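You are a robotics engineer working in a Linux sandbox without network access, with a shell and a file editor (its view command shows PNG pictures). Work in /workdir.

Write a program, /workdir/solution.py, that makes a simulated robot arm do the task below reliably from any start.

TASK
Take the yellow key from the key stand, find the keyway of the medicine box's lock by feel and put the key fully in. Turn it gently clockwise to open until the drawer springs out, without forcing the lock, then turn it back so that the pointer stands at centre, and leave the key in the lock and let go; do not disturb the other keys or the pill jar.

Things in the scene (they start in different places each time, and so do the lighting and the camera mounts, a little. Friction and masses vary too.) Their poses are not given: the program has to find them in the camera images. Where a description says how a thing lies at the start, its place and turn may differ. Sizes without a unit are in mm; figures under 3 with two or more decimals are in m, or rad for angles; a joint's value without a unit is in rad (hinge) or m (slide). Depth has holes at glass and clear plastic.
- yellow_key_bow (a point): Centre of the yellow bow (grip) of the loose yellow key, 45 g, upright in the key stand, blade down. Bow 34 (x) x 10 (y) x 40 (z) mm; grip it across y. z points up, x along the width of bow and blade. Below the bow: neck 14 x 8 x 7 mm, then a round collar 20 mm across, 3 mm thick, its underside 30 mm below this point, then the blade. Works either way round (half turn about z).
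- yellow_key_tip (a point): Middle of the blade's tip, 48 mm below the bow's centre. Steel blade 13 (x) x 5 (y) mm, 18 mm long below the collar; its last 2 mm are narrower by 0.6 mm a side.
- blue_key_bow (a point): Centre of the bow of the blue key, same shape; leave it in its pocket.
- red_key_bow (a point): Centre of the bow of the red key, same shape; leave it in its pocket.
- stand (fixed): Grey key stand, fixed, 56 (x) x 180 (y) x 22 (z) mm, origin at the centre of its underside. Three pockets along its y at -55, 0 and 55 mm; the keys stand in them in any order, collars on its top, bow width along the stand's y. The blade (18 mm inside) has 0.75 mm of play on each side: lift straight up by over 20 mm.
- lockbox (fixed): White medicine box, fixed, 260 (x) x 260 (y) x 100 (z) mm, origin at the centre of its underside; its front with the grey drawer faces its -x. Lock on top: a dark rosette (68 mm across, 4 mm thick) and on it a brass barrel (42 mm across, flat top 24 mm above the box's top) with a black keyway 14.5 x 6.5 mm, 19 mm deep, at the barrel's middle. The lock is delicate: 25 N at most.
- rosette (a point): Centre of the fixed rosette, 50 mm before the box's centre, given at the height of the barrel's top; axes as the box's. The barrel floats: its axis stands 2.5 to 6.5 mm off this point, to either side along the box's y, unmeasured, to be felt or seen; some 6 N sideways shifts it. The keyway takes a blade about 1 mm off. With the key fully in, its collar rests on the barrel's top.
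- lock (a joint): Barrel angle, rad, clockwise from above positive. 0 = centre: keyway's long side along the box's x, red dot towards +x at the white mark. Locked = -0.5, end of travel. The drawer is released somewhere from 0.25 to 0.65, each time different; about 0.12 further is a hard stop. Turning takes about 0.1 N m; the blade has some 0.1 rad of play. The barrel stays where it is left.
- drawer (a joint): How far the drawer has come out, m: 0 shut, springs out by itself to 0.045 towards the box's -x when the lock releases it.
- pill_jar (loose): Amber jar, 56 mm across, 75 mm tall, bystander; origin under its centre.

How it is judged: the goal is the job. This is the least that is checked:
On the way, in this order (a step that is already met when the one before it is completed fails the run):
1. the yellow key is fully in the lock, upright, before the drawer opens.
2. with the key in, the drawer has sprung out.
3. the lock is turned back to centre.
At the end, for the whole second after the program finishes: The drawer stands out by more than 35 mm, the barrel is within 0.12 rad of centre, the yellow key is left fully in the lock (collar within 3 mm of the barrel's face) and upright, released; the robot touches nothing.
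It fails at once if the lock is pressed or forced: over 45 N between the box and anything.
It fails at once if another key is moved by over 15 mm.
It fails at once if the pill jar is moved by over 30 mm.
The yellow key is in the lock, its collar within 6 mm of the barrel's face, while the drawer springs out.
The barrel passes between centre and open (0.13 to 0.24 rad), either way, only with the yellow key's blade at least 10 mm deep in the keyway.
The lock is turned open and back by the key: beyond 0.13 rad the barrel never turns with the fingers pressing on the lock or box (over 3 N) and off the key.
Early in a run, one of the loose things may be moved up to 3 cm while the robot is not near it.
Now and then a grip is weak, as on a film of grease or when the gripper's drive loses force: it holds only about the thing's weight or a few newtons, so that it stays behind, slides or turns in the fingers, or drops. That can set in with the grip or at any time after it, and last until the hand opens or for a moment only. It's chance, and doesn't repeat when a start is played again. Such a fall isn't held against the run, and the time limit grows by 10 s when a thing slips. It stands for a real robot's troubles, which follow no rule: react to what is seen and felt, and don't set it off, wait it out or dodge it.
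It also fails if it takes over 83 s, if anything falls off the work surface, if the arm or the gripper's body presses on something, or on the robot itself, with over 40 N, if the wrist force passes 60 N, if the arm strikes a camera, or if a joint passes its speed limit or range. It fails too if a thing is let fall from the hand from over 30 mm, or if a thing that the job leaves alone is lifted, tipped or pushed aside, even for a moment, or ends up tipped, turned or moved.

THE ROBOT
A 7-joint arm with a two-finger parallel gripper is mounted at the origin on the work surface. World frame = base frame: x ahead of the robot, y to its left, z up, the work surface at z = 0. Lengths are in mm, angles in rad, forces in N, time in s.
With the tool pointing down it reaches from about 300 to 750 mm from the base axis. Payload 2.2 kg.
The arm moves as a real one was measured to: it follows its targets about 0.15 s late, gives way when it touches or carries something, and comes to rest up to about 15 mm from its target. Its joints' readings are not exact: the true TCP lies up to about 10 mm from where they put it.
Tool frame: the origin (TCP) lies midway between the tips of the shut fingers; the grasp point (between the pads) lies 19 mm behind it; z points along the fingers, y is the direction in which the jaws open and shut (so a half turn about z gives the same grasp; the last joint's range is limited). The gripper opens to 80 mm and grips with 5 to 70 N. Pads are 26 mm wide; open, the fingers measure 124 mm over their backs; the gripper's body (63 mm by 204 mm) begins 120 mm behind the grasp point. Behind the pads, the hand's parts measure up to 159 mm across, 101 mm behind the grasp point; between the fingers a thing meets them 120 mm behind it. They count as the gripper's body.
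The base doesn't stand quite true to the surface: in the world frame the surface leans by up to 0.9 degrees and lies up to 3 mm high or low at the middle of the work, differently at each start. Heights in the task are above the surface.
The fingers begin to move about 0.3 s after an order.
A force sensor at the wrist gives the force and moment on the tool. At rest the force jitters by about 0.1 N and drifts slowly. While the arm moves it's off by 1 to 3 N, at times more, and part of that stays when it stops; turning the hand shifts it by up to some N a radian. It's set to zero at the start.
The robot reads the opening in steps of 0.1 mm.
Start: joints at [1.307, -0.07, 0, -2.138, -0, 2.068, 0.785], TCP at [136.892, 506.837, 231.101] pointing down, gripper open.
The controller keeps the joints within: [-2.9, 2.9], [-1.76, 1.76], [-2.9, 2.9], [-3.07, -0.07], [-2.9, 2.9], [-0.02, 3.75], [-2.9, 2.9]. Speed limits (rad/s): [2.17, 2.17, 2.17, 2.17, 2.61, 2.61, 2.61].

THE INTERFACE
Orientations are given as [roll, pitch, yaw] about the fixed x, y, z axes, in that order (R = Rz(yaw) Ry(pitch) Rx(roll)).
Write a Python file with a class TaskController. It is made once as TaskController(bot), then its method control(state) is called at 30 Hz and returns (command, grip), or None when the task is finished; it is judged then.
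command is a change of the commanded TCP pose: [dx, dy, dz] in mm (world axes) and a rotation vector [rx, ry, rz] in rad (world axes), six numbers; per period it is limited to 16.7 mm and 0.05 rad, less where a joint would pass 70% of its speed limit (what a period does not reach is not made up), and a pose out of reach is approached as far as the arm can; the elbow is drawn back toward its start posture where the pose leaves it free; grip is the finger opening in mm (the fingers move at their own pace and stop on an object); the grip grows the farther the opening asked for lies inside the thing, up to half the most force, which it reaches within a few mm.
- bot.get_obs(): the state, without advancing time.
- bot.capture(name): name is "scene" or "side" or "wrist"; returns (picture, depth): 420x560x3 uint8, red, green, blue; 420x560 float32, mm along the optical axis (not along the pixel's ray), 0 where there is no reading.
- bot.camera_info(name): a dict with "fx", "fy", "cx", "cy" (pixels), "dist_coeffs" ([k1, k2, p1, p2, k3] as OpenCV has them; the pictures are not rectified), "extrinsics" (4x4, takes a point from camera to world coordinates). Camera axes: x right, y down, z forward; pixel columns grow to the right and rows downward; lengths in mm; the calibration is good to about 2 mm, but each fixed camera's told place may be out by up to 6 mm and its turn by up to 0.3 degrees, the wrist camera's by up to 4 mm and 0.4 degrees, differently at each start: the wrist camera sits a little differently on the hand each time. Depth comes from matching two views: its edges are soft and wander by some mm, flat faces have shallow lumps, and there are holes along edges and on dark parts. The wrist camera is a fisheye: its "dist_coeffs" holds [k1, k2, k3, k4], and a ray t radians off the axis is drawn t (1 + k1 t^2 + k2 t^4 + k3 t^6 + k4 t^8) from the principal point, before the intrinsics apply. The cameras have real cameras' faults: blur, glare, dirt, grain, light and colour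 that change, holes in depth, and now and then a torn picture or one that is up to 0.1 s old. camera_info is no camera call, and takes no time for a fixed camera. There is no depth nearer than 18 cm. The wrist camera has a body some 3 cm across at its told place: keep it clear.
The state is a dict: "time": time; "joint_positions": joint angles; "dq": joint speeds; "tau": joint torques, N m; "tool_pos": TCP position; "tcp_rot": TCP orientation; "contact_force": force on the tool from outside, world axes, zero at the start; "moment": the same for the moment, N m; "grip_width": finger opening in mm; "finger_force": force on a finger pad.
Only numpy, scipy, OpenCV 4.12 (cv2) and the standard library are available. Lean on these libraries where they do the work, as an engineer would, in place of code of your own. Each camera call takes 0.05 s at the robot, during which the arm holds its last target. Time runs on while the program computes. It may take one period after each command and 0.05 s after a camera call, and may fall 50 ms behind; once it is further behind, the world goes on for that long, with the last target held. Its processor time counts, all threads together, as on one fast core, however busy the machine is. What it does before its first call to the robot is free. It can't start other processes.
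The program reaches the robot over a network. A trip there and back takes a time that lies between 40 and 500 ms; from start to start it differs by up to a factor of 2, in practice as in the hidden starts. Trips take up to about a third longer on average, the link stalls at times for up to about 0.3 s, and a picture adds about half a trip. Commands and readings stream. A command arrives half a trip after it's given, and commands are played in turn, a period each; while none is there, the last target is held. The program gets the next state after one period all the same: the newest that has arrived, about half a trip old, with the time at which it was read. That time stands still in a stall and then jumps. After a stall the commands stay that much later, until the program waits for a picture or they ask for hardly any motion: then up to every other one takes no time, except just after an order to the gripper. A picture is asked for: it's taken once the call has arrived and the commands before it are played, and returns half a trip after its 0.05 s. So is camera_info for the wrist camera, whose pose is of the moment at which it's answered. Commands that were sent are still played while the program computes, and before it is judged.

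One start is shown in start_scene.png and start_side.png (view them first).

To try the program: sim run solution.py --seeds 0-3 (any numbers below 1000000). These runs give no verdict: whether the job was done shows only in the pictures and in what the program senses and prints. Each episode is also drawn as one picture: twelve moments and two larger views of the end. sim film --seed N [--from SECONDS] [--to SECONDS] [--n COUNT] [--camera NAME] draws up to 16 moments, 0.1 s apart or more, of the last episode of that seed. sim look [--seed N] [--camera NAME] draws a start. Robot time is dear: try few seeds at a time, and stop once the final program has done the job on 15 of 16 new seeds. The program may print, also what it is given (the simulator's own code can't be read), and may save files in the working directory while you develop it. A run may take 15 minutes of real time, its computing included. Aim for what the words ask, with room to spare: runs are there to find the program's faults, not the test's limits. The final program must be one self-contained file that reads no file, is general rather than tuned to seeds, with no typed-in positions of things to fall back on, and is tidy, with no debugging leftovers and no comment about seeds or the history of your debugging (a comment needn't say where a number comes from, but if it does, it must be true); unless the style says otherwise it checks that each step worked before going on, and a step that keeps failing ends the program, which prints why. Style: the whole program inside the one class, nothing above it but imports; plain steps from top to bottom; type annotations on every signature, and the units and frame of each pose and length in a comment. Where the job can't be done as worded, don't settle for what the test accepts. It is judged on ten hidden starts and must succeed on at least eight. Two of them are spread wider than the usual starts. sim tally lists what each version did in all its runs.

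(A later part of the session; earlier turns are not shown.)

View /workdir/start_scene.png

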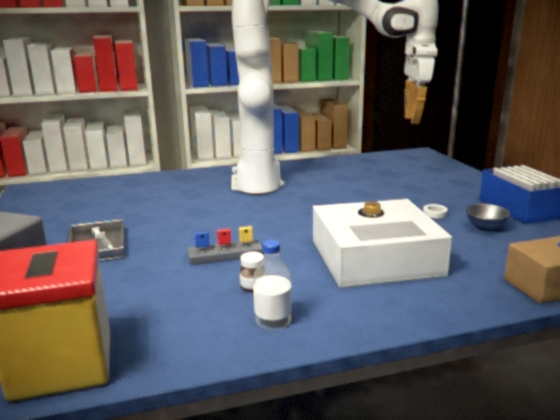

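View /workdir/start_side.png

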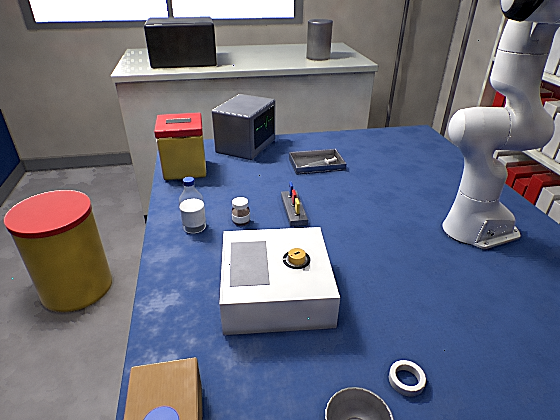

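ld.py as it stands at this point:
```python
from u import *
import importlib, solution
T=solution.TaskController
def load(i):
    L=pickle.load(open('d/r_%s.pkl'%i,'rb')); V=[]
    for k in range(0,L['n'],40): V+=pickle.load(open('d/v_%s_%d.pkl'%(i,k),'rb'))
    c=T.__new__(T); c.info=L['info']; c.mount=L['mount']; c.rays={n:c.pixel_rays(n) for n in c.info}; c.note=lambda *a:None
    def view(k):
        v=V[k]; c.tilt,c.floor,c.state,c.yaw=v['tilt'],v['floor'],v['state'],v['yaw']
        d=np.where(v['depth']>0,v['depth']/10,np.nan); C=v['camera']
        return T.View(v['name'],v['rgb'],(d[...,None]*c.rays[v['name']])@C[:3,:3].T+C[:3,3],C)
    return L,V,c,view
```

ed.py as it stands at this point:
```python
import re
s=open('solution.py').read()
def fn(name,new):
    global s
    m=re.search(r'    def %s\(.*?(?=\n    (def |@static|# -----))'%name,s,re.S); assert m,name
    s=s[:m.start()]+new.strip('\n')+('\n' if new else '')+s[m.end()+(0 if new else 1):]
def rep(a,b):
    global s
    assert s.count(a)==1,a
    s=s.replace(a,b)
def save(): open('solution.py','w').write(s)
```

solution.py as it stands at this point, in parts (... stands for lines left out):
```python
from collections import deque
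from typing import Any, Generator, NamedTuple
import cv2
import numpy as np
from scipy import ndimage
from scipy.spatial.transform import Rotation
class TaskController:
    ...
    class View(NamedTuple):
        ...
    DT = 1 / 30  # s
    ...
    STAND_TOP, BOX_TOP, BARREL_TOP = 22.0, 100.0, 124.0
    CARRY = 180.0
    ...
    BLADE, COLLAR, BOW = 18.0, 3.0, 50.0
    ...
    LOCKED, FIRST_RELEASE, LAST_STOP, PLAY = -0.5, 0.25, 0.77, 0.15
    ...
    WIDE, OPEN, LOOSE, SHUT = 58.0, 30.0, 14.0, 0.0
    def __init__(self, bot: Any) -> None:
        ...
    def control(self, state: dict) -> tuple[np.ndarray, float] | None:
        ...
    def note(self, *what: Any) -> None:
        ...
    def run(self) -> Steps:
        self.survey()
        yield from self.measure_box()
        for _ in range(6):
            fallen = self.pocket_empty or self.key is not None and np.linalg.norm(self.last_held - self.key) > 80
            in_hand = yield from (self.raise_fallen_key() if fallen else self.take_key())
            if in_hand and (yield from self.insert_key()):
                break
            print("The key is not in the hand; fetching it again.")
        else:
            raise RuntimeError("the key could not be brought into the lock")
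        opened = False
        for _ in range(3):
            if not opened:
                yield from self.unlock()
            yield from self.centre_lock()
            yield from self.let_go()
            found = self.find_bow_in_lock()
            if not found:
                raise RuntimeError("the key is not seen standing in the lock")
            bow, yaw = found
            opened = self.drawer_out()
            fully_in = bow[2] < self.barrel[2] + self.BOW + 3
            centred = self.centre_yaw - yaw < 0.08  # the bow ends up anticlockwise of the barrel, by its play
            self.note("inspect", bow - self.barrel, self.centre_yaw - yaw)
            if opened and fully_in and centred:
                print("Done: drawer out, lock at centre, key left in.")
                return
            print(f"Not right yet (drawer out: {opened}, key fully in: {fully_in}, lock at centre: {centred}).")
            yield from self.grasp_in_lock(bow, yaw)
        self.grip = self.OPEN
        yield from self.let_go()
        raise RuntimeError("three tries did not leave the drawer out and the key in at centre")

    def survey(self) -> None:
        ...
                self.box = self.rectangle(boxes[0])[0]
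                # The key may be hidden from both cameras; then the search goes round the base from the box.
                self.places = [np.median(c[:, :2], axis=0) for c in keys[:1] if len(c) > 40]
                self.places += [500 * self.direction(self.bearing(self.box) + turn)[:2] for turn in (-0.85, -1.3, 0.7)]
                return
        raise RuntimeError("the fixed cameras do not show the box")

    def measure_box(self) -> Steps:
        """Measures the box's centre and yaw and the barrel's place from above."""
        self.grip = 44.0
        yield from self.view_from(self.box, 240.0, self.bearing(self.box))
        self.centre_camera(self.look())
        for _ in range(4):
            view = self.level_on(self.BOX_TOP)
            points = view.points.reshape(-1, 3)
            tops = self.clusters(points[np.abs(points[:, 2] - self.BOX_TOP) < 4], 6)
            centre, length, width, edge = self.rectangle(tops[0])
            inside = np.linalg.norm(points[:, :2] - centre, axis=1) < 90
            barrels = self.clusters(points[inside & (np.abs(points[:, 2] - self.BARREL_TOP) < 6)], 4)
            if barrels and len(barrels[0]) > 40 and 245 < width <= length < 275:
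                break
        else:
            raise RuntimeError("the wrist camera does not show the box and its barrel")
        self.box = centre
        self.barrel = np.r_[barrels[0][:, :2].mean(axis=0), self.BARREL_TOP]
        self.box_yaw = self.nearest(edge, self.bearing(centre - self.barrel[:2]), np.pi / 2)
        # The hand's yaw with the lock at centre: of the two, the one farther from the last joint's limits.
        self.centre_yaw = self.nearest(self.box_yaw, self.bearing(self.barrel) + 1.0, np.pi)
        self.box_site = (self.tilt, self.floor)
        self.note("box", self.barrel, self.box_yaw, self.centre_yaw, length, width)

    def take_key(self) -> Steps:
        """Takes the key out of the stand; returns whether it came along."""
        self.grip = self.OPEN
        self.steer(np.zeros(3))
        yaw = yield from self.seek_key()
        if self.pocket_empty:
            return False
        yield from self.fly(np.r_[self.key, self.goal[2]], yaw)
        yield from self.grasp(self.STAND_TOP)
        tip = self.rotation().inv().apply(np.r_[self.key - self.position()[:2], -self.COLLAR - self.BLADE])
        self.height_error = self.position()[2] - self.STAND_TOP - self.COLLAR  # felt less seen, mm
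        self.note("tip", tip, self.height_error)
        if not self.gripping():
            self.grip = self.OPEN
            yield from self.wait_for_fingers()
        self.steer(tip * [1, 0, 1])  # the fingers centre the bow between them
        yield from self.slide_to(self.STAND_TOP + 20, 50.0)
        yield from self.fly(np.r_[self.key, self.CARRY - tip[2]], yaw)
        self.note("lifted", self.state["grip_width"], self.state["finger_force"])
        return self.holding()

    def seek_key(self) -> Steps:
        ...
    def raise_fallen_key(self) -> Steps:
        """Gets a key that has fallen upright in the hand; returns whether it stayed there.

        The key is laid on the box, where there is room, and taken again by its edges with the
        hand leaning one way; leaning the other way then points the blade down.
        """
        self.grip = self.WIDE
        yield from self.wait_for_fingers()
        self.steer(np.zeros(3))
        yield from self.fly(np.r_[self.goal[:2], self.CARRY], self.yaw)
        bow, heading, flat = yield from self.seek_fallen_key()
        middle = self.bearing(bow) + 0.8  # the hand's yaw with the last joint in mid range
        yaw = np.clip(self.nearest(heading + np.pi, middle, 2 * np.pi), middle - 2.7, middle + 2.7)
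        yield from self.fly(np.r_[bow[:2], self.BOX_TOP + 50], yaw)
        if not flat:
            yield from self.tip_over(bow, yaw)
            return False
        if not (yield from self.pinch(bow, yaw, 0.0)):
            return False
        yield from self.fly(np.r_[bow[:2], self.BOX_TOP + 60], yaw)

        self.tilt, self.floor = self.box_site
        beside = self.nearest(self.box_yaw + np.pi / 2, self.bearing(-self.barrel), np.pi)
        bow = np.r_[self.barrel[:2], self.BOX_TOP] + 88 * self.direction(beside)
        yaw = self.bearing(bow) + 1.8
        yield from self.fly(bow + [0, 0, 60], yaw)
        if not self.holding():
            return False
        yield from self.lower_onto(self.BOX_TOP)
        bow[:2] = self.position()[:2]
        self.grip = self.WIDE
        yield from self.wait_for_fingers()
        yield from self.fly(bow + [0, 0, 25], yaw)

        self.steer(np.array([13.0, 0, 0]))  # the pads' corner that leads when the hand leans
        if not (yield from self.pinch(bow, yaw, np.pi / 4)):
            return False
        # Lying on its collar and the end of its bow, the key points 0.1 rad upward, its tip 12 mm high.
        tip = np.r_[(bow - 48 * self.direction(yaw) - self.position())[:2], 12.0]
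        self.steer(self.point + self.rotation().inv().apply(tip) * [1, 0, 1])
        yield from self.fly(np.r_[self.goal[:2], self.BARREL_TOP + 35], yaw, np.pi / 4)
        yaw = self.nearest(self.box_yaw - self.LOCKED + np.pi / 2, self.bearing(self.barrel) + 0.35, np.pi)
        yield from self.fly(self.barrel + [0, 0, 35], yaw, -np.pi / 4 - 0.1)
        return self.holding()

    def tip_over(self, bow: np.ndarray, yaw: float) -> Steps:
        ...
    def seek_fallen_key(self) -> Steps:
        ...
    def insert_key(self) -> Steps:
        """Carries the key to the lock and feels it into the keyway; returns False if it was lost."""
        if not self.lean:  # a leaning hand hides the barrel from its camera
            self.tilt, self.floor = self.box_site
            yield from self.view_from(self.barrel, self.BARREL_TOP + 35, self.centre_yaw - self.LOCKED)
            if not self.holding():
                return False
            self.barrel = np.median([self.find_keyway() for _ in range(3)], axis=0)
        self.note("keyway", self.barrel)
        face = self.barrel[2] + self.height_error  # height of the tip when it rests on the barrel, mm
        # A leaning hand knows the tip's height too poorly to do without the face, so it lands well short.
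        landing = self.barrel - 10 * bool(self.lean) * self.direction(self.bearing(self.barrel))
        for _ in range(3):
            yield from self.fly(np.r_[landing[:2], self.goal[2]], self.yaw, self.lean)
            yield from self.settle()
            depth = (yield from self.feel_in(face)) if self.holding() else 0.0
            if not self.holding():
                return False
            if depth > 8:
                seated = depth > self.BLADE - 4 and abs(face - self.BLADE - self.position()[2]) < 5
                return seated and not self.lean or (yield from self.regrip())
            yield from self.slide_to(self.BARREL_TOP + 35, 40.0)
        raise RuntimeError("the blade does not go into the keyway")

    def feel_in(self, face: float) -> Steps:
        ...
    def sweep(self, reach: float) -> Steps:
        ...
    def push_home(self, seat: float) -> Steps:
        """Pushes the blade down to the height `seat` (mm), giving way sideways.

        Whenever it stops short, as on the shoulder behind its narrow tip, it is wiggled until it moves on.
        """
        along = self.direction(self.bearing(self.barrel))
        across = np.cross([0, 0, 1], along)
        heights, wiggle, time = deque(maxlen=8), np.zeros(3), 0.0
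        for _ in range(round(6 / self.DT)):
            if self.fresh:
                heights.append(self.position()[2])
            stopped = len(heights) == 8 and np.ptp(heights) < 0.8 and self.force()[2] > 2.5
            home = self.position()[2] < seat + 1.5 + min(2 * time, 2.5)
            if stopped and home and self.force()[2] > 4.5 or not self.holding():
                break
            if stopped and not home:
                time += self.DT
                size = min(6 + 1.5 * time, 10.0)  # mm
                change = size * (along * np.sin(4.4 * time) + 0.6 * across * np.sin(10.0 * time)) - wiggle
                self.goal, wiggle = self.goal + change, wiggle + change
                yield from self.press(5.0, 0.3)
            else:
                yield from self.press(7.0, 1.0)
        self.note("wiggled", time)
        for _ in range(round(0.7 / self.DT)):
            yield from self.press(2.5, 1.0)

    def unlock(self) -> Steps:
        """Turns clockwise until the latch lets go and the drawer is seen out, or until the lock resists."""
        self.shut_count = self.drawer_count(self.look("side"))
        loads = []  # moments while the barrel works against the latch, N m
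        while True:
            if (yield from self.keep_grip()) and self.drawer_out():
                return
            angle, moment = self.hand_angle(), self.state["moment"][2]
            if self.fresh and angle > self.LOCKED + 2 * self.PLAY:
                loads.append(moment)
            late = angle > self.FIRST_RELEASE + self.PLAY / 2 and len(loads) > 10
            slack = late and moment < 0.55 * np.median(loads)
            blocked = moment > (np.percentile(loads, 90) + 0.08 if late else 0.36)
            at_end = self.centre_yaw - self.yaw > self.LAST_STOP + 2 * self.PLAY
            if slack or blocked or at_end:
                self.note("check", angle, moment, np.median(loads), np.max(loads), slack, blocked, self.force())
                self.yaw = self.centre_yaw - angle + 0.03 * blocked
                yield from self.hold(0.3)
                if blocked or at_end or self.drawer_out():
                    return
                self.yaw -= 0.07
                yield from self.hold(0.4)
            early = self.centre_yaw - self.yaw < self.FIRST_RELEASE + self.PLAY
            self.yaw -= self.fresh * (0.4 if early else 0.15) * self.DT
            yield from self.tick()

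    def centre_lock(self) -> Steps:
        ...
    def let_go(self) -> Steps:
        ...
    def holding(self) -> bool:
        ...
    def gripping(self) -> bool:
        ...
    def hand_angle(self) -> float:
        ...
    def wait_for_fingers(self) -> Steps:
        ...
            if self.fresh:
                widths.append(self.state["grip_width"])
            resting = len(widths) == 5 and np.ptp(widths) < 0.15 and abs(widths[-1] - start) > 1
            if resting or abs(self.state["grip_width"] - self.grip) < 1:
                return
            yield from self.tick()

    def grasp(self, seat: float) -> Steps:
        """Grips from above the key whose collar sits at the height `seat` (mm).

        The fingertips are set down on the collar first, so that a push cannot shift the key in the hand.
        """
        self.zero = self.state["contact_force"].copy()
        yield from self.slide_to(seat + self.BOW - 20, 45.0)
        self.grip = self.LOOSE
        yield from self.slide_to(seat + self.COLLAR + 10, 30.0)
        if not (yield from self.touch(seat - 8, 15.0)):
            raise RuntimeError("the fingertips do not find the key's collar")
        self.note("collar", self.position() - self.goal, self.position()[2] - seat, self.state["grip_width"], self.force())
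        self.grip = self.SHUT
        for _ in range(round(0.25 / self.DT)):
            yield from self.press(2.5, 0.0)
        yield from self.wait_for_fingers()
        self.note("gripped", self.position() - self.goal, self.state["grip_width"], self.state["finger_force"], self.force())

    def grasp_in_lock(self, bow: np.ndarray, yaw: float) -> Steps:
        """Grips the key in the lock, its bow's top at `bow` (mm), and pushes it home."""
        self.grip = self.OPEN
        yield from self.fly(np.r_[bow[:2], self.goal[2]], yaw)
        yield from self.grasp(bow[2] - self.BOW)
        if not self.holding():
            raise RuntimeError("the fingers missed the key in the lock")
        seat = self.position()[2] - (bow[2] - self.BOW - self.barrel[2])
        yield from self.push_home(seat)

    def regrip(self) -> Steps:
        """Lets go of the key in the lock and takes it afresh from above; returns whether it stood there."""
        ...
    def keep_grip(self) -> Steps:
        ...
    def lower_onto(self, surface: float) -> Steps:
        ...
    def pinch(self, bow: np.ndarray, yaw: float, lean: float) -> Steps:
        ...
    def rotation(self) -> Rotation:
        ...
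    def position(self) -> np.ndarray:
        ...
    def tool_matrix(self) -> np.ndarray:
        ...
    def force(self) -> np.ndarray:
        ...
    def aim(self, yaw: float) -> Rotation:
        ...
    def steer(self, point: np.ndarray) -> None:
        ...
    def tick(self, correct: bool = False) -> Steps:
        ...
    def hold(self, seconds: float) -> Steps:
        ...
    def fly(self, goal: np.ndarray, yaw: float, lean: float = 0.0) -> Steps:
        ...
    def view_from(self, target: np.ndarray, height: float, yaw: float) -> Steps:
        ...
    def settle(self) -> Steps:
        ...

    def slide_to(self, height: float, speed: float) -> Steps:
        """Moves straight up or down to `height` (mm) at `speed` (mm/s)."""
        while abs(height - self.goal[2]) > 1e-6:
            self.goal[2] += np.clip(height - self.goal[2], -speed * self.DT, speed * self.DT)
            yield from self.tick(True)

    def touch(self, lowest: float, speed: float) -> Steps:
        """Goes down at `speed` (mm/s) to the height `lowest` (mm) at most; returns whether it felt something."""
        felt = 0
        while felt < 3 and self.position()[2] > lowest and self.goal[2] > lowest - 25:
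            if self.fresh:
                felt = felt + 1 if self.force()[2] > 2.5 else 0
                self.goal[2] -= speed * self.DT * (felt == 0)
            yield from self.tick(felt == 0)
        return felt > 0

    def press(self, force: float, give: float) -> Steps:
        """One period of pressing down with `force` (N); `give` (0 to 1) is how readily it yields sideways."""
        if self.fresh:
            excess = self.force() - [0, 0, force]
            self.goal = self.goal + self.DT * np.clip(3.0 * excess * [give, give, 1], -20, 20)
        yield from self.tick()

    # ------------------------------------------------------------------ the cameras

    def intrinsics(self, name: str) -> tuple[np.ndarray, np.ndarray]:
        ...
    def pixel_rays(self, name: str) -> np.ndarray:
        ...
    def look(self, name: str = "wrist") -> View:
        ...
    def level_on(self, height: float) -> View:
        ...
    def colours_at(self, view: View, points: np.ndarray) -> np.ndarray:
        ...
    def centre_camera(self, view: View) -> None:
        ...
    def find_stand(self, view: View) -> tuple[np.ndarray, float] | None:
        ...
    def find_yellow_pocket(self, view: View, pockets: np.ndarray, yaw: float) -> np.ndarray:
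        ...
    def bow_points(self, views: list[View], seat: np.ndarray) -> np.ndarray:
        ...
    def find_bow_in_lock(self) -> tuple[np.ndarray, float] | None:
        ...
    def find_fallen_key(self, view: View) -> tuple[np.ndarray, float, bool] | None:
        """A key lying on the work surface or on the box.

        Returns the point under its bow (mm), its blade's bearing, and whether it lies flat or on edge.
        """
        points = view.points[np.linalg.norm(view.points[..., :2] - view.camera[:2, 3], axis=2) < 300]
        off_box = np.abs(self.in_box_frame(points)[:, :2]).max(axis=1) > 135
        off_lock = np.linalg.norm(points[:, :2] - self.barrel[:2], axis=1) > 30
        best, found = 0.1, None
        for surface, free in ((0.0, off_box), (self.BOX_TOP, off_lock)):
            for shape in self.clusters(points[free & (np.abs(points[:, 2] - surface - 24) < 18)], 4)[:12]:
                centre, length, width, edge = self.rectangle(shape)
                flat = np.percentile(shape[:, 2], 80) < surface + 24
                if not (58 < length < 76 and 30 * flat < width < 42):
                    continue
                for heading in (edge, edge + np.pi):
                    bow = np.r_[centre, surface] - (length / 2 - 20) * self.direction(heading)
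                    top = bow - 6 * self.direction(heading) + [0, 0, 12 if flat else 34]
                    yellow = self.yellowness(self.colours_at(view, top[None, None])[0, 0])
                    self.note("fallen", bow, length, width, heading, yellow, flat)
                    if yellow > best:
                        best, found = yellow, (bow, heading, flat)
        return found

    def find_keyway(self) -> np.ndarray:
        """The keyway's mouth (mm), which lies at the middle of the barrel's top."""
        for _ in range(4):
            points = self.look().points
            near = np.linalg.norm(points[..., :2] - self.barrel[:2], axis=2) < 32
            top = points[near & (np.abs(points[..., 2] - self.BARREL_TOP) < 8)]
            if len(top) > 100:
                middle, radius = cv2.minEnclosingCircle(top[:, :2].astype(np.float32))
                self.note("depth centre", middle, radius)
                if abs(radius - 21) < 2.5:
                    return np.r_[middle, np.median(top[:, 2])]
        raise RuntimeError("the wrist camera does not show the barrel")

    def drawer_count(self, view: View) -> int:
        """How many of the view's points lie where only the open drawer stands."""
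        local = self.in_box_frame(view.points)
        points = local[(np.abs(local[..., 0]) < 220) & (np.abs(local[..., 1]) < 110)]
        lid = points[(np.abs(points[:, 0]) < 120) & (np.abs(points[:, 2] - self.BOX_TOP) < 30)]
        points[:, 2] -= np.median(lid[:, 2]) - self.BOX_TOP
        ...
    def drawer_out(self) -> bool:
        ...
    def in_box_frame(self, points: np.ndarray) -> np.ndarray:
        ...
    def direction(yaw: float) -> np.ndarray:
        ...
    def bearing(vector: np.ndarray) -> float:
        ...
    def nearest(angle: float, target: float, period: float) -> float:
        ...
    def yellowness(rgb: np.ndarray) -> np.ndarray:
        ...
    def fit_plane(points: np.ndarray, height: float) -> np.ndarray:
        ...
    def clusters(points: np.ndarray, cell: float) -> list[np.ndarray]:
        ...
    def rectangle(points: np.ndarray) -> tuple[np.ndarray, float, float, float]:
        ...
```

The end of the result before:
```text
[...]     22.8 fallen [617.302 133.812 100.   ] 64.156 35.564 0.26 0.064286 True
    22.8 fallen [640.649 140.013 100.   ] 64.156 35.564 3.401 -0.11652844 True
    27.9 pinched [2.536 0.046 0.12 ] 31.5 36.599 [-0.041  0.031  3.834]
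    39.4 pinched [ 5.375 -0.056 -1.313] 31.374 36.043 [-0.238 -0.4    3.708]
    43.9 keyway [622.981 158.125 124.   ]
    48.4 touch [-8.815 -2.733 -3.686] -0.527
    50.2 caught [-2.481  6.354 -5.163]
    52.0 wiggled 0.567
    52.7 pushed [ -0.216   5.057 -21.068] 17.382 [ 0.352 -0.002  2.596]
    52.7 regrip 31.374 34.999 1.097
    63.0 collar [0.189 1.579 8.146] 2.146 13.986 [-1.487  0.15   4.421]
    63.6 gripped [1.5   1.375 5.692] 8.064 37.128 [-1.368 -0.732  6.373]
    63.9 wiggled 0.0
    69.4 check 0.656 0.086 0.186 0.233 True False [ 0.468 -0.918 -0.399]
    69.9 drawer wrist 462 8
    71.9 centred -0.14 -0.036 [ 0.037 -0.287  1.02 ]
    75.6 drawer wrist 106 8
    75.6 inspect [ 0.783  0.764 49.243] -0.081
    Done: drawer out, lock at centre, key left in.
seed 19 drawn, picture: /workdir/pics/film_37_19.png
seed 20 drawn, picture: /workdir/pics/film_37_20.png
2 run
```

```bash
cd /workdir; cat > t7.py <<'E'
from ld import *
for f in sorted(glob.glob('d/r_*')):
    i=f[4:-4]
    try: L,V,c,view=load(i); v=view(1)
    except Exception: continue
    P=v.points[(abs(v.points[...,0]-620)<230)&(abs(v.points[...,1]+230)<230)]
    P[:,2]-=np.c_[P[:,:2],np.ones(len(P))]@c.fit_plane(P,0.)
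    g=[l for l in L['log'] if l['grip']==0]
    if not g: continue
    k=g[0]['s']['tool_pos']; Q=P[P[:,2]>110]; Q=Q[np.linalg.norm(Q[:,:2]-k[:2],axis=1)>0]
    cl=[x for x in c.clusters(Q,10) if len(x)>8 and c.rectangle(x)[1]<80]
    print(i,k[:2].round(),[(np.median(x[:,:2],0).round(),round(x[:,2].max()),round(np.linalg.norm(np.median(x[:,:2],0)-k[:2]))) for x in cl])
E
python3 t7.py
```

```text
721983 [ 443. -227.] [(array([ 830., -248.]), 172, 387)]
728827 [ 581. -250.] [(array([ 808., -176.]), 171, 239)]
730142 [ 446. -299.] []
732060 [ 580. -232.] []
735228 [ 463. -168.] [(array([ 770., -214.]), 170, 310)]
739235 [ 500. -233.] [(array([ 825., -222.]), 172, 325)]
745811 [ 526. -428.] [(array([622., -13.]), 125, 426), (array([ 790., -245.]), 170, 322)]
745855 [ 424. -218.] [(array([ 804., -261.]), 170, 383)]
746415 [ 391. -210.] [(array([ 835., -267.]), 171, 448)]
747332 [ 522. -286.] [(array([ 800., -190.]), 172, 294)]
755413 [ 527. -293.] [(array([ 829., -279.]), 172, 303)]
760935 [ 598. -229.] [(array([ 787., -205.]), 173, 191)]
770412 [ 566. -203.] []
771651 [ 406. -305.] [(array([ 811., -197.]), 171, 419)]
773452 [ 600. -129.] [(array([ 848., -174.]), 168, 252)]
775513 [ 484. -334.] [(array([ 835., -204.]), 171, 374)]
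```

```bash
cd /workdir; python3 - <<'E'
from ed import *
import ed,re
fn('grasp','''
    def grasp(self, seat: float) -> Steps:
        """Grips firmly from above the key whose collar sits at the height `seat` (mm).

        The fingertips are set down on the collar first, so that a push cannot shift the key in the hand.
        """
        self.zero = self.state["contact_force"].copy()
        yield from self.slide_to(seat + self.BOW - 20, 45.0)
        for _ in range(4):
            self.grip = self.LOOSE
            yield from self.slide_to(seat + self.COLLAR + 10, 30.0)
            if not (yield from self.touch(seat - 8, 15.0)):
                raise RuntimeError("the fingertips do not find the key's collar")
            self.grip = self.SHUT
            for _ in range(round(0.25 / self.DT)):
                yield from self.press(2.5, 0.0)
            yield from self.wait_for_fingers()
            if self.gripping():
                return
            print("The grip is not firm; opening and gripping again.")
            self.grip = self.OPEN
            yield from self.wait_for_fingers()
            yield from self.slide_to(seat + self.BOW - 20, 45.0)
        raise RuntimeError("the fingers get no firm grip on the key")
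''')
rep('''        if not self.gripping():
            self.grip = self.OPEN
            yield from self.wait_for_fingers()
''','')
rep('''        if not self.holding():
            raise RuntimeError("the fingers missed the key in the lock")
''','')
fn('touch','''
    def touch(self, lowest: float, speed: float) -> Steps:
        """Goes down at `speed` (mm/s), to the height `lowest` (mm) at most; returns whether it was stopped."""
        heights = deque(maxlen=3)  # mm, since a force has been felt
        while self.position()[2] > lowest and self.goal[2] > lowest - 25:
            if self.fresh and self.force()[2] > 2.5:
                heights.append(self.position()[2])
                if len(heights) == 3 and np.ptp(heights) < 0.5:
                    return True
            elif self.fresh:
                heights.clear()
                self.goal[2] -= speed * self.DT
            yield from self.tick(not heights)
        return False
''')
rep("home = self.position()[2] < seat + 1.5 + min(2 * time, 2.5)","home = self.position()[2] < seat + 1.5 + min(3 * time, 7.0)  # the key may have slid in the hand")
rep("moment < 0.55 *","moment < 0.62 *")
rep('''        off_lock = np.linalg.norm(points[:, :2] - self.barrel[:2], axis=1) > 30
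''','''        lock_radius = np.where(points[:, 2] < self.BOX_TOP + 9, 42, 28)  # rosette or barrel, mm
        off_lock = np.linalg.norm(points[:, :2] - self.barrel[:2], axis=1) > lock_radius
''')
fn('measure_box','''
    def measure_box(self) -> Steps:
        """Measures the box's centre and yaw and the barrel's place from above."""
        self.grip = 44.0  # mm; keeps the fingertips clear of the barrel in the picture
        yaw = self.bearing(self.box)
        for attempt in range(4):
            yield from self.view_from(self.box - 15 * attempt * self.direction(yaw)[:2], 240.0 + 25 * attempt, yaw)
            self.centre_camera(self.look())
            points = self.level_on(self.BOX_TOP).points.reshape(-1, 3)
            top = self.clusters(points[np.abs(points[:, 2] - self.BOX_TOP) < 4], 6)[0]
            centre, length, width, edge = self.rectangle(top)
            inside = np.linalg.norm(points[:, :2] - centre, axis=1) < 90
            barrels = self.clusters(points[inside & (np.abs(points[:, 2] - self.BARREL_TOP) < 6)], 4)
            if barrels and len(barrels[0]) > 100 and 252 < width <= length < 268:
                break
        else:
            raise RuntimeError("the wrist camera does not show the box and its barrel")
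        self.box, self.box_site = centre, (self.tilt, self.floor)
        self.barrel = np.r_[barrels[0][:, :2].mean(axis=0), self.BARREL_TOP]
        self.box_yaw = self.nearest(edge, self.bearing(centre - self.barrel[:2]), np.pi / 2)
        # Of the two ways round, this one keeps the last joint farther from its limits during the turn.
        self.centre_yaw = self.nearest(self.box_yaw, self.bearing(self.barrel) + 1.0, np.pi)
''')
fn('find_keyway','''
    def find_keyway(self) -> np.ndarray:
        """The keyway's mouth (mm), at the middle of the barrel's top; the last estimate if the rim has holes."""
        found = []
        for _ in range(3):
            points = self.look().points
            near = np.linalg.norm(points[..., :2] - self.barrel[:2], axis=2) < 32
            top = points[near & (np.abs(points[..., 2] - self.BARREL_TOP) < 8)]
            if len(top) > 100:
                middle, radius = cv2.minEnclosingCircle(top[:, :2].astype(np.float32))
                if abs(radius - 21) < 2.5:
                    found.append([*middle, np.median(top[:, 2])])
        return np.median(found, axis=0) if found else self.barrel
''')
rep("np.median([self.find_keyway() for _ in range(3)], axis=0)","self.find_keyway()")
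fn('note','')
ed.s=re.sub(r'^ *self\.note\(.*\n','',ed.s,flags=re.M)
save()
E
cat solution.py
```

```text
from collections import deque
from typing import Any, Generator, NamedTuple

import cv2
import numpy as np
from scipy import ndimage
from scipy.spatial.transform import Rotation


class TaskController:
    """Opens the medicine box with the yellow key.

    Lengths are in mm, angles in rad, forces in N, moments in N m and times in s.
    Poses are in the site frame unless a comment says otherwise: the world frame with z counted
    from the work surface, and the hand's tilt corrected, as the wrist camera finds them nearby.
    Yaws run anticlockwise from above; lock angles run clockwise from the box's x axis.
    """

    Steps = Generator[tuple[np.ndarray, float], None, Any]

    class View(NamedTuple):
        name: str
        rgb: np.ndarray
        points: np.ndarray  # mm, one per pixel, NaN without depth; world frame for a fixed camera
        camera: np.ndarray  # 4x4, camera to the frame of the points, mm

    DT = 1 / 30  # s
    # Heights above the work surface, mm.
    STAND_TOP, BOX_TOP, BARREL_TOP = 22.0, 100.0, 124.0
    CARRY = 180.0
    # The key, mm: the blade's length, and the heights of collar top and bow top over the collar's seat.
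    BLADE, COLLAR, BOW = 18.0, 3.0, 50.0
    # Lock angles, rad; PLAY is how far the hand leads the barrel while turning it.
    LOCKED, FIRST_RELEASE, LAST_STOP, PLAY = -0.5, 0.25, 0.77, 0.15
    # Finger openings, mm.
    WIDE, OPEN, LOOSE, SHUT = 58.0, 30.0, 14.0, 0.0

    def __init__(self, bot: Any) -> None:
        self.bot = bot
        self.info = {name: bot.camera_info(name) for name in ("scene", "side", "wrist")}
        self.rays = {name: self.pixel_rays(name) for name in self.info}
        self.state = bot.get_obs()
        self.fresh = True  # False while the link stalls
        self.tilt, self.floor = Rotation.identity(), 0.0  # site frame: turn of the hand, mm of height
        self.point = np.zeros(3)  # the steered point, tool frame, mm
        self.mount = np.linalg.inv(self.tool_matrix()) @ self.info["wrist"]["extrinsics"]  # tool frame, mm
        self.goal = self.position()  # where the steered point should be, mm
        self.yaw = float(self.state["tcp_rot"][2])
        self.lean = 0.0  # the hand's turn about its jaws' axis; positive dips the camera's side
        self.trim = np.zeros(6)  # added to the goal against joint friction, mm and rad
        self.sent = (self.position(), self.rotation())  # commanded TCP pose, world frame, mm
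        self.zero = np.zeros(3)  # force reading without contact, N
        self.grip = self.OPEN
        self.key = None  # the yellow key's pocket, xy, mm
        self.pocket_empty, self.regrips = False, 0
        self.last_held = np.zeros(2)  # where the key was last felt between the fingers, xy, mm
        self.steps = self.run()

    def control(self, state: dict) -> tuple[np.ndarray, float] | None:
        self.fresh = state["time"] > self.state["time"]
        self.state = state
        if self.holding():
            self.last_held = self.position()[:2]
        try:
            return next(self.steps, None)
        except RuntimeError as reason:
            print(f"Stopped: {reason}")
            return None

    # ------------------------------------------------------------------ the job

    def run(self) -> Steps:
        self.survey()
        yield from self.measure_box()
        for _ in range(6):
            fallen = self.pocket_empty or self.key is not None and np.linalg.norm(self.last_held - self.key) > 80
            in_hand = yield from (self.raise_fallen_key() if fallen else self.take_key())
            if in_hand and (yield from self.insert_key()):
                break
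            print("The key is not in the hand; fetching it again.")
        else:
            raise RuntimeError("the key could not be brought into the lock")
        opened = False
        for _ in range(3):
            if not opened:
                yield from self.unlock()
            yield from self.centre_lock()
            yield from self.let_go()
            found = self.find_bow_in_lock()
            if not found:
                raise RuntimeError("the key is not seen standing in the lock")
            bow, yaw = found
            opened = self.drawer_out()
            fully_in = bow[2] < self.barrel[2] + self.BOW + 3
            centred = self.centre_yaw - yaw < 0.08  # the bow ends up anticlockwise of the barrel, by its play
            if opened and fully_in and centred:
                print("Done: drawer out, lock at centre, key left in.")
                return
            print(f"Not right yet (drawer out: {opened}, key fully in: {fully_in}, lock at centre: {centred}).")
            yield from self.grasp_in_lock(bow, yaw)
        self.grip = self.OPEN
        yield from self.let_go()
        raise RuntimeError("three tries did not leave the drawer out and the key in at centre")

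    def survey(self) -> None:
        """Finds the box, and the places to look for the stand, with the fixed cameras (world xy, mm)."""
        for _ in range(3):
            tops, yellows = [], []
            for name in ("scene", "side"):
                view = self.look(name)
                reach = np.linalg.norm(view.points[..., :2], axis=2)
                near = (reach > 250) & (reach < 900)
                points, colours = view.points[near], view.rgb[near]
                points[:, 2] -= np.c_[points[:, :2], np.ones(len(points))] @ self.fit_plane(points[::5], 0.0)
                top = np.abs(points[:, 2] - self.BOX_TOP) < 8
                white = np.median(colours[top], axis=0)
                yellow = self.yellowness(colours * (white.mean() / white)) > 0.2
                tops.append(points[top])
                yellows.append(points[yellow & (points[:, 2] > self.STAND_TOP + 6)])
            boxes = [c for c in self.clusters(np.vstack(tops), 6) if 220 < self.rectangle(c)[2] < 320]
            keys = [c for c in self.clusters(np.vstack(yellows), 10)
                    if np.percentile(c[:, 2], 95) < 85 and self.rectangle(c)[1] < 110]
            if boxes:
                self.box = self.rectangle(boxes[0])[0]
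                # The key may be hidden from both cameras; then the search goes round the base from the box.
                self.places = [np.median(c[:, :2], axis=0) for c in keys[:1] if len(c) > 40]
                self.places += [500 * self.direction(self.bearing(self.box) + turn)[:2] for turn in (-0.85, -1.3, 0.7)]
                return
        raise RuntimeError("the fixed cameras do not show the box")

    def measure_box(self) -> Steps:
        """Measures the box's centre and yaw and the barrel's place from above."""
        self.grip = 44.0  # mm; keeps the fingertips clear of the barrel in the picture
        yaw = self.bearing(self.box)
        for attempt in range(4):
            yield from self.view_from(self.box - 15 * attempt * self.direction(yaw)[:2], 240.0 + 25 * attempt, yaw)
            self.centre_camera(self.look())
            points = self.level_on(self.BOX_TOP).points.reshape(-1, 3)
            top = self.clusters(points[np.abs(points[:, 2] - self.BOX_TOP) < 4], 6)[0]
            centre, length, width, edge = self.rectangle(top)
            inside = np.linalg.norm(points[:, :2] - centre, axis=1) < 90
            barrels = self.clusters(points[inside & (np.abs(points[:, 2] - self.BARREL_TOP) < 6)], 4)
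            if barrels and len(barrels[0]) > 100 and 252 < width <= length < 268:
                break
        else:
            raise RuntimeError("the wrist camera does not show the box and its barrel")
        self.box, self.box_site = centre, (self.tilt, self.floor)
        self.barrel = np.r_[barrels[0][:, :2].mean(axis=0), self.BARREL_TOP]
        self.box_yaw = self.nearest(edge, self.bearing(centre - self.barrel[:2]), np.pi / 2)
        # Of the two ways round, this one keeps the last joint farther from its limits during the turn.
        self.centre_yaw = self.nearest(self.box_yaw, self.bearing(self.barrel) + 1.0, np.pi)

    def take_key(self) -> Steps:
        """Takes the key out of the stand; returns whether it came along."""
        self.grip = self.OPEN
        self.steer(np.zeros(3))
        yaw = yield from self.seek_key()
        if self.pocket_empty:
            return False
        yield from self.fly(np.r_[self.key, self.goal[2]], yaw)
        yield from self.grasp(self.STAND_TOP)
        tip = self.rotation().inv().apply(np.r_[self.key - self.position()[:2], -self.COLLAR - self.BLADE])
        self.height_error = self.position()[2] - self.STAND_TOP - self.COLLAR  # felt less seen, mm
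        self.steer(tip * [1, 0, 1])  # the fingers centre the bow between them
        yield from self.slide_to(self.STAND_TOP + 20, 50.0)
        yield from self.fly(np.r_[self.key, self.CARRY - tip[2]], yaw)
        return self.holding()

    def seek_key(self) -> Steps:
        """Finds the yellow key's pocket from above, and whether it is empty; returns the hand's yaw to grip at."""
        for place in self.places:
            # The camera's side of the hand faces the box, which keeps the fingers away from it.
            yaw = self.nearest(self.bearing(self.box - place), self.bearing(place) + 0.8, 2 * np.pi)
            yield from self.view_from(place, self.CARRY, yaw)
            stand = self.find_stand(self.level_on(0.0)) or self.find_stand(self.look())
            if stand:
                break
        else:
            raise RuntimeError("the key stand is not found")
        pockets, yaw = stand
        place = min(pockets, key=lambda pocket: np.linalg.norm(pocket - place))
        for attempt in range(4):
            yield from self.view_from(place + 6 * attempt, self.STAND_TOP + self.BOW + 25, yaw)
            views = [self.look() for _ in range(3)]
            found = [self.find_yellow_pocket(view, *seen) for view in views if (seen := self.find_stand(view))]
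            if len(found) < 2 or np.ptp(found, axis=0).max() > 3:
                continue
            self.key = self.last_held = np.median(found, axis=0)
            if np.linalg.norm(self.key - place) < 20:
                self.places = [self.key]
                self.pocket_empty = len(self.bow_points(views, np.r_[self.key, self.STAND_TOP])) < 30
                if not self.pocket_empty or attempt:
                    return yaw
            place = self.key
        raise RuntimeError("the yellow key's pocket is not seen clearly")

    def raise_fallen_key(self) -> Steps:
        """Gets a key that has fallen upright in the hand; returns whether it stayed there.

        The key is laid on the box, where there is room, and taken again by its edges with the
        hand leaning one way; leaning the other way then points the blade down.
        """
        self.grip = self.WIDE
        yield from self.wait_for_fingers()
        self.steer(np.zeros(3))
        yield from self.fly(np.r_[self.goal[:2], self.CARRY], self.yaw)
        bow, heading, flat = yield from self.seek_fallen_key()
        middle = self.bearing(bow) + 0.8  # the hand's yaw with the last joint in mid range
        yaw = np.clip(self.nearest(heading + np.pi, middle, 2 * np.pi), middle - 2.7, middle + 2.7)
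        yield from self.fly(np.r_[bow[:2], self.BOX_TOP + 50], yaw)
        if not flat:
            yield from self.tip_over(bow, yaw)
            return False
        if not (yield from self.pinch(bow, yaw, 0.0)):
            return False
        yield from self.fly(np.r_[bow[:2], self.BOX_TOP + 60], yaw)

        self.tilt, self.floor = self.box_site
        beside = self.nearest(self.box_yaw + np.pi / 2, self.bearing(-self.barrel), np.pi)
        bow = np.r_[self.barrel[:2], self.BOX_TOP] + 88 * self.direction(beside)
        yaw = self.bearing(bow) + 1.8
        yield from self.fly(bow + [0, 0, 60], yaw)
        if not self.holding():
            return False
        yield from self.lower_onto(self.BOX_TOP)
        bow[:2] = self.position()[:2]
        self.grip = self.WIDE
        yield from self.wait_for_fingers()
        yield from self.fly(bow + [0, 0, 25], yaw)

        self.steer(np.array([13.0, 0, 0]))  # the pads' corner that leads when the hand leans
        if not (yield from self.pinch(bow, yaw, np.pi / 4)):
            return False
        # Lying on its collar and the end of its bow, the key points 0.1 rad upward, its tip 12 mm high.
        tip = np.r_[(bow - 48 * self.direction(yaw) - self.position())[:2], 12.0]
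        self.steer(self.point + self.rotation().inv().apply(tip) * [1, 0, 1])
        yield from self.fly(np.r_[self.goal[:2], self.BARREL_TOP + 35], yaw, np.pi / 4)
        yaw = self.nearest(self.box_yaw - self.LOCKED + np.pi / 2, self.bearing(self.barrel) + 0.35, np.pi)
        yield from self.fly(self.barrel + [0, 0, 35], yaw, -np.pi / 4 - 0.1)
        return self.holding()

    def tip_over(self, bow: np.ndarray, yaw: float) -> Steps:
        """Pushes flat, with one finger, a key that rests on its bow's edge over the point `bow` (mm)."""
        side = self.direction(yaw + np.pi / 2)
        # On the box it falls toward the middle, beside the box away from it.
        side *= np.sign(side[:2] @ (self.box - bow[:2])) * (1 if bow[2] else -1)
        yield from self.fly(bow + [0, 0, 45] + 12 * side, yaw)
        yield from self.slide_to(bow[2] + 24, 50.0)
        yield from self.fly(self.goal + 32 * side, yaw)
        yield from self.hold(0.4)
        self.last_held = bow[:2]

    def seek_fallen_key(self) -> Steps:
        """Looks round the place where the key was lost; returns what `find_fallen_key` finds from close by."""
        yaw = self.bearing(self.last_held)
        for turn in (0.8, -0.8, 2.4):
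            behind = 70 * self.direction(yaw + turn)[:2]
            yield from self.view_from(self.last_held - behind, self.CARRY + 40, yaw + turn)
            found = self.find_fallen_key(self.level_on(0.0))
            if found:
                yield from self.view_from(found[0], self.BOX_TOP + 60, self.yaw)
                return self.find_fallen_key(self.look()) or found
        raise RuntimeError("the fallen key is not seen lying free")

    def insert_key(self) -> Steps:
        """Carries the key to the lock and feels it into the keyway; returns False if it was lost."""
        if not self.lean:  # a leaning hand hides the barrel from its camera
            self.tilt, self.floor = self.box_site
            yield from self.view_from(self.barrel, self.BARREL_TOP + 35, self.centre_yaw - self.LOCKED)
            if not self.holding():
                return False
            self.barrel = self.find_keyway()
        face = self.barrel[2] + self.height_error  # height of the tip when it rests on the barrel, mm
        # A leaning hand knows the tip's height too poorly to do without the face, so it lands well short.
        landing = self.barrel - 10 * bool(self.lean) * self.direction(self.bearing(self.barrel))
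        for _ in range(3):
            yield from self.fly(np.r_[landing[:2], self.goal[2]], self.yaw, self.lean)
            yield from self.settle()
< truncated lines 279-532 >
...ion.from_rotvec(self.trim[3:]) * self.aim(self.yaw)
        tcp = self.goal + self.trim[:3] + [0, 0, self.floor] - rotation.apply(self.point)  # world frame
        shift = tcp - self.sent[0]
        turn = (self.tilt.inv() * rotation * self.sent[1].inv()).as_rotvec()
        shift *= 16.0 / max(np.linalg.norm(shift), 16.0)
        turn *= 0.04 / max(np.linalg.norm(turn), 0.04)
        self.sent = (self.sent[0] + shift, Rotation.from_rotvec(turn) * self.sent[1])
        yield np.r_[shift, turn], self.grip

    def hold(self, seconds: float) -> Steps:
        for _ in range(round(seconds / self.DT)):
            yield from self.tick()

    def fly(self, goal: np.ndarray, yaw: float, lean: float = 0.0) -> Steps:
        """Moves the steered point smoothly through free space to `goal` (mm)."""
        start, start_yaw, start_lean, trim = self.goal, self.yaw, self.lean, self.trim
        twist = max(abs(yaw - start_yaw), abs(yaw - start_yaw - self.bearing(goal) + self.bearing(start)))
        tip = abs(lean - start_lean)
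        seconds = 0.35 + max(np.linalg.norm(goal - start) / 280, twist / 1.1 + tip / 2, tip / 0.65)
        for time in np.linspace(0, 1, round(seconds / self.DT) + 1)[1:]:
            share = time * time * (3 - 2 * time)
            self.goal = goal + (1 - share) * (start - goal)
            self.yaw = yaw + (1 - share) * (start_yaw - yaw)
            self.lean = lean + (1 - share) * (start_lean - lean)
            self.trim = (1 - share) * trim
            yield from self.tick()

    def view_from(self, target: np.ndarray, height: float, yaw: float) -> Steps:
        """Brings the wrist camera to rest straight over `target` (mm), the steered point at `height` (mm)."""
        offset = self.aim(yaw).apply(self.mount[:3, 3] - self.point)
        yield from self.fly(np.r_[target[:2] - offset[:2], height], yaw)
        yield from self.settle()

    def settle(self) -> Steps:
        """Lets the arm come to rest in free space, and makes up any motion that its limits cut short."""
        for _ in range(2):
            yield from self.hold(0.25)
            places = deque(maxlen=5)
            for _ in range(round(1.5 / self.DT)):
                if self.fresh:
                    places.append(self.position())
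                if len(places) == 5 and np.ptp(places, axis=0).max() < 0.4:
                    break
                yield from self.tick()
            turn = (self.aim(self.yaw) * self.rotation().inv()).magnitude()
            if np.linalg.norm(self.goal - self.position()) < 13 and turn < 0.06:
                break
            self.sent = (self.state["tool_pos"], Rotation.from_euler("xyz", self.state["tcp_rot"]))
        self.zero = self.state["contact_force"].copy()

    def slide_to(self, height: float, speed: float) -> Steps:
        """Moves straight up or down to `height` (mm) at `speed` (mm/s)."""
        while abs(height - self.goal[2]) > 1e-6:
            self.goal[2] += np.clip(height - self.goal[2], -speed * self.DT, speed * self.DT)
            yield from self.tick(True)

    def touch(self, lowest: float, speed: float) -> Steps:
        """Goes down at `speed` (mm/s), to the height `lowest` (mm) at most; returns whether it was stopped."""
        heights = deque(maxlen=3)  # mm, since a force has been felt
        while self.position()[2] > lowest and self.goal[2] > lowest - 25:
            if self.fresh and self.force()[2] > 2.5:
                heights.append(self.position()[2])
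                if len(heights) == 3 and np.ptp(heights) < 0.5:
                    return True
            elif self.fresh:
                heights.clear()
                self.goal[2] -= speed * self.DT
            yield from self.tick(not heights)
        return False

    def press(self, force: float, give: float) -> Steps:
        """One period of pressing down with `force` (N); `give` (0 to 1) is how readily it yields sideways."""
        if self.fresh:
            excess = self.force() - [0, 0, force]
            self.goal = self.goal + self.DT * np.clip(3.0 * excess * [give, give, 1], -20, 20)
        yield from self.tick()

    # ------------------------------------------------------------------ the cameras

    def intrinsics(self, name: str) -> tuple[np.ndarray, np.ndarray]:
        info = self.info[name]
        matrix = np.array([[info["fx"], 0, info["cx"]], [0, info["fy"], info["cy"]], [0, 0, 1]])
        return matrix, np.asarray(info["dist_coeffs"], float)

    def pixel_rays(self, name: str) -> np.ndarray:
        """Each pixel's ray at unit depth, camera frame."""
        pixels = np.dstack(np.meshgrid(np.arange(560.0), np.arange(420.0))).reshape(-1, 1, 2)
        undistort = cv2.fisheye.undistortPoints if name == "wrist" else cv2.undistortPoints
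        flat = undistort(pixels, *self.intrinsics(name)).reshape(420, 560, 2)
        return np.dstack([flat, np.ones((420, 560))])

    def look(self, name: str = "wrist") -> View:
        rgb, depth = self.bot.capture(name)
        self.state = self.bot.get_obs()
        camera = self.tool_matrix() @ self.mount if name == "wrist" else self.info[name]["extrinsics"]
        seen = np.where(depth > 0, depth, np.nan)[..., None] * self.rays[name]
        return self.View(name, rgb, seen @ camera[:3, :3].T + camera[:3, 3], camera)

    def level_on(self, height: float) -> View:
        """Sets the site frame by the flat face of known `height` (mm) under the camera; returns a view in it."""
        view = self.look()
        points = view.points[np.linalg.norm(view.points[..., :2] - view.camera[:2, 3], axis=2) < 220]
        plane = self.fit_plane(points, height)
        self.tilt = Rotation.align_vectors([[0, 0, 1]], [[-plane[0], -plane[1], 1]])[0] * self.tilt
        self.floor += plane @ np.r_[self.state["tool_pos"][:2], 1] - height
        return self.look()

    def colours_at(self, view: View, points: np.ndarray) -> np.ndarray:
        """The wrist picture's colours at a grid of `points` (mm)."""
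        local = (points.reshape(-1, 1, 3) - view.camera[:3, 3]) @ view.camera[:3, :3]
        pixels = cv2.fisheye.distortPoints(local[..., :2] / local[..., 2:], *self.intrinsics("wrist"))
        pixels = pixels.reshape(*points.shape[:2], 2).astype(np.float32)
        return cv2.remap(view.rgb.astype(np.float32), pixels, None, cv2.INTER_CUBIC).clip(0, 255)

    def centre_camera(self, view: View) -> None:
        """Corrects the wrist camera's sideways place by the fingertips, which mirror each other."""
        x, y = np.meshgrid(np.arange(3.0, 16.0), np.arange(-41, 41.1, 0.5), indexing="ij")  # tool frame, mm
        pose = self.tool_matrix()
        picture = self.colours_at(view, np.dstack([x, y, np.full_like(x, -8)]) @ pose[:3, :3].T + pose[:3, 3])
        edges = ndimage.gaussian_filter(np.log(picture[..., 2] + 10), (1, 2), order=(0, 1))
        shifts = np.arange(-6, 6.1, 0.5)  # mm
        windows = [edges[:, k:k + edges.shape[1] - len(shifts) + 1] for k in range(len(shifts))]
        symmetry = [-np.sum(w * w[:, ::-1]) / np.sum(w * w) for w in windows]
        if max(symmetry) > 0.6:
            self.mount[1, 3] -= shifts[np.argmax(symmetry)]

    def find_stand(self, view: View) -> tuple[np.ndarray, float] | None:
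        """The stand's three pockets (xy, mm) and the yaw of their row.

        They are counted from the stand's end on the camera's side, which the fingers do not hide.
        """
        near = np.linalg.norm(view.points[..., :2] - view.camera[:2, 3], axis=2) < 270
        for face in self.clusters(view.points[near & (np.abs(view.points[..., 2] - self.STAND_TOP) < 4)], 5)[:6]:
            centre, length, width, edge = self.rectangle(face)
            if 70 < length < 186 and 52 < width < 62 and len(face) > 150:
                yaw = self.nearest(edge, self.yaw, np.pi)
                return centre + np.outer(length / 2 - np.array([35, 90, 145]), self.direction(yaw)[:2]), yaw
        return None

    def find_yellow_pocket(self, view: View, pockets: np.ndarray, yaw: float) -> np.ndarray:
        """The pocket (xy, mm) whose key is neither the bluest nor, of the other two, the redder."""
        strip = np.outer(np.arange(-10, 11, 2), self.direction(yaw)) + [0, 0, self.STAND_TOP + self.BOW]
        red, green, blue = np.log(self.colours_at(view, np.c_[pockets, np.zeros(3)][:, None] + strip).mean(axis=1) + 10).T
        others = np.argsort(red - blue)[1:]
        return pockets[others[np.argmin((red - green)[others])]]

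    def bow_points(self, views: list[View], seat: np.ndarray) -> np.ndarray:
        """The points (mm) on top of the bow of a key that stands at `seat` (mm), or not far above it."""
        points = np.vstack([view.points[np.abs(view.points[..., 2] - seat[2] - self.BOW - 5) < 12] for view in views])
        return points[np.linalg.norm(points[:, :2] - seat[:2], axis=1) < 27]

    def find_bow_in_lock(self) -> tuple[np.ndarray, float] | None:
        """The middle of the bow's top (mm) and the yaw of its width."""
        points = self.bow_points([self.look() for _ in range(3)], self.barrel)
        if len(points) < 30:
            return None
        axis = np.linalg.eigh(np.cov(points[:, :2].T))[1][:, -1]
        bow = np.r_[self.rectangle(points)[0], np.median(points[:, 2])]
        return bow, self.nearest(self.bearing(axis), self.yaw, np.pi)

    def find_fallen_key(self, view: View) -> tuple[np.ndarray, float, bool] | None:
        """A key lying on the work surface or on the box.

        Returns the point under its bow (mm), its blade's bearing, and whether it lies flat or on edge.
        """
        points = view.points[np.linalg.norm(view.points[..., :2] - view.camera[:2, 3], axis=2) < 300]
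        off_box = np.abs(self.in_box_frame(points)[:, :2]).max(axis=1) > 135
        lock_radius = np.where(points[:, 2] < self.BOX_TOP + 9, 42, 28)  # rosette or barrel, mm
        off_lock = np.linalg.norm(points[:, :2] - self.barrel[:2], axis=1) > lock_radius
        best, found = 0.1, None
        for surface, free in ((0.0, off_box), (self.BOX_TOP, off_lock)):
            for shape in self.clusters(points[free & (np.abs(points[:, 2] - surface - 24) < 18)], 4)[:12]:
                centre, length, width, edge = self.rectangle(shape)
                flat = np.percentile(shape[:, 2], 80) < surface + 24
                if not (58 < length < 76 and 30 * flat < width < 42):
                    continue
                for heading in (edge, edge + np.pi):
                    bow = np.r_[centre, surface] - (length / 2 - 20) * self.direction(heading)
                    top = bow - 6 * self.direction(heading) + [0, 0, 12 if flat else 34]
                    yellow = self.yellowness(self.colours_at(view, top[None, None])[0, 0])
                    if yellow > best:
                        best, found = yellow, (bow, heading, flat)
        return found

    def find_keyway(self) -> np.ndarray:
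        """The keyway's mouth (mm), at the middle of the barrel's top; the last estimate if the rim has holes."""
        found = []
        for _ in range(3):
            points = self.look().points
            near = np.linalg.norm(points[..., :2] - self.barrel[:2], axis=2) < 32
            top = points[near & (np.abs(points[..., 2] - self.BARREL_TOP) < 8)]
            if len(top) > 100:
                middle, radius = cv2.minEnclosingCircle(top[:, :2].astype(np.float32))
                if abs(radius - 21) < 2.5:
                    found.append([*middle, np.median(top[:, 2])])
        return np.median(found, axis=0) if found else self.barrel

    def drawer_count(self, view: View) -> int:
        """How many of the view's points lie where only the open drawer stands."""
        local = self.in_box_frame(view.points)
        points = local[(np.abs(local[..., 0]) < 220) & (np.abs(local[..., 1]) < 110)]
        lid = points[(np.abs(points[:, 0]) < 120) & (np.abs(points[:, 2] - self.BOX_TOP) < 30)]
        points[:, 2] -= np.median(lid[:, 2]) - self.BOX_TOP
        front = np.percentile(points[np.abs(points[:, 2] - self.BOX_TOP) < 5, 0], 0.5) if view.name != "wrist" else -130
        return int(np.sum((np.abs(front - 48 - points[:, 0]) < 18) & (np.abs(points[:, 2] - 60) < 30)))

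    def drawer_out(self) -> bool:
        for name in ("wrist", "side") * 2:
            count = self.drawer_count(self.look(name))
            if count > 40 + 2 * self.shut_count * (name == "side"):
                return True
        return False

    # ------------------------------------------------------------------ geometry

    def in_box_frame(self, points: np.ndarray) -> np.ndarray:
        """`points` (mm) from the centre of the box's underside, along its axes."""
        return (points - np.r_[self.box, 0]) @ Rotation.from_euler("z", self.box_yaw).as_matrix()

    @staticmethod
    def direction(yaw: float) -> np.ndarray:
        return np.array([np.cos(yaw), np.sin(yaw), 0.0])

    @staticmethod
    def bearing(vector: np.ndarray) -> float:
        return float(np.arctan2(vector[1], vector[0]))

    @staticmethod
    def nearest(angle: float, target: float, period: float) -> float:
        """`angle` plus the multiple of `period` that brings it nearest to `target`."""
        return target + (angle - target + period / 2) % period - period / 2

    @staticmethod
    def yellowness(rgb: np.ndarray) -> np.ndarray:
        return (rgb[..., :2].min(axis=-1) - rgb[..., 2]) / (rgb.max(axis=-1) + 10)

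    @staticmethod
    def fit_plane(points: np.ndarray, height: float) -> np.ndarray:
        """(a, b, c) of the main face z = a x + b y + c among `points` near `height`, mm."""
        design = np.c_[points[:, :2], np.ones(len(points))]
        miss = points[:, 2] - np.median(points[np.abs(points[:, 2] - height) < 35, 2])
        for band in (12, 8, 5, 4):
            near = np.abs(miss) < band
            plane = np.linalg.lstsq(design[near], points[near, 2], rcond=None)[0]
            miss = points[:, 2] - design @ plane
        return plane

    @staticmethod
    def clusters(points: np.ndarray, cell: float) -> list[np.ndarray]:
        """Groups of `points` that hang together on an xy grid of `cell` mm, largest first."""
        if len(points) == 0:
            return []
        index = tuple(((points[:, :2] - points[:, :2].min(axis=0)) / cell).astype(int).T)
        grid = np.zeros([i.max() + 1 for i in index], bool)
        grid[index] = True
        labels, count = ndimage.label(grid, np.ones((3, 3)))
        labels = labels[index]
        return sorted((points[labels == k + 1] for k in range(count)), key=len, reverse=True)

    @staticmethod
    def rectangle(points: np.ndarray) -> tuple[np.ndarray, float, float, float]:
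        """The tightest rectangle round `points` in xy: centre, length and width (mm), yaw of the length."""
        centre, size, angle = cv2.minAreaRect(points[:, :2].astype(np.float32))
        return np.array(centre), max(size), min(size), float(np.radians(angle + 90 * (size[0] < size[1])))
```

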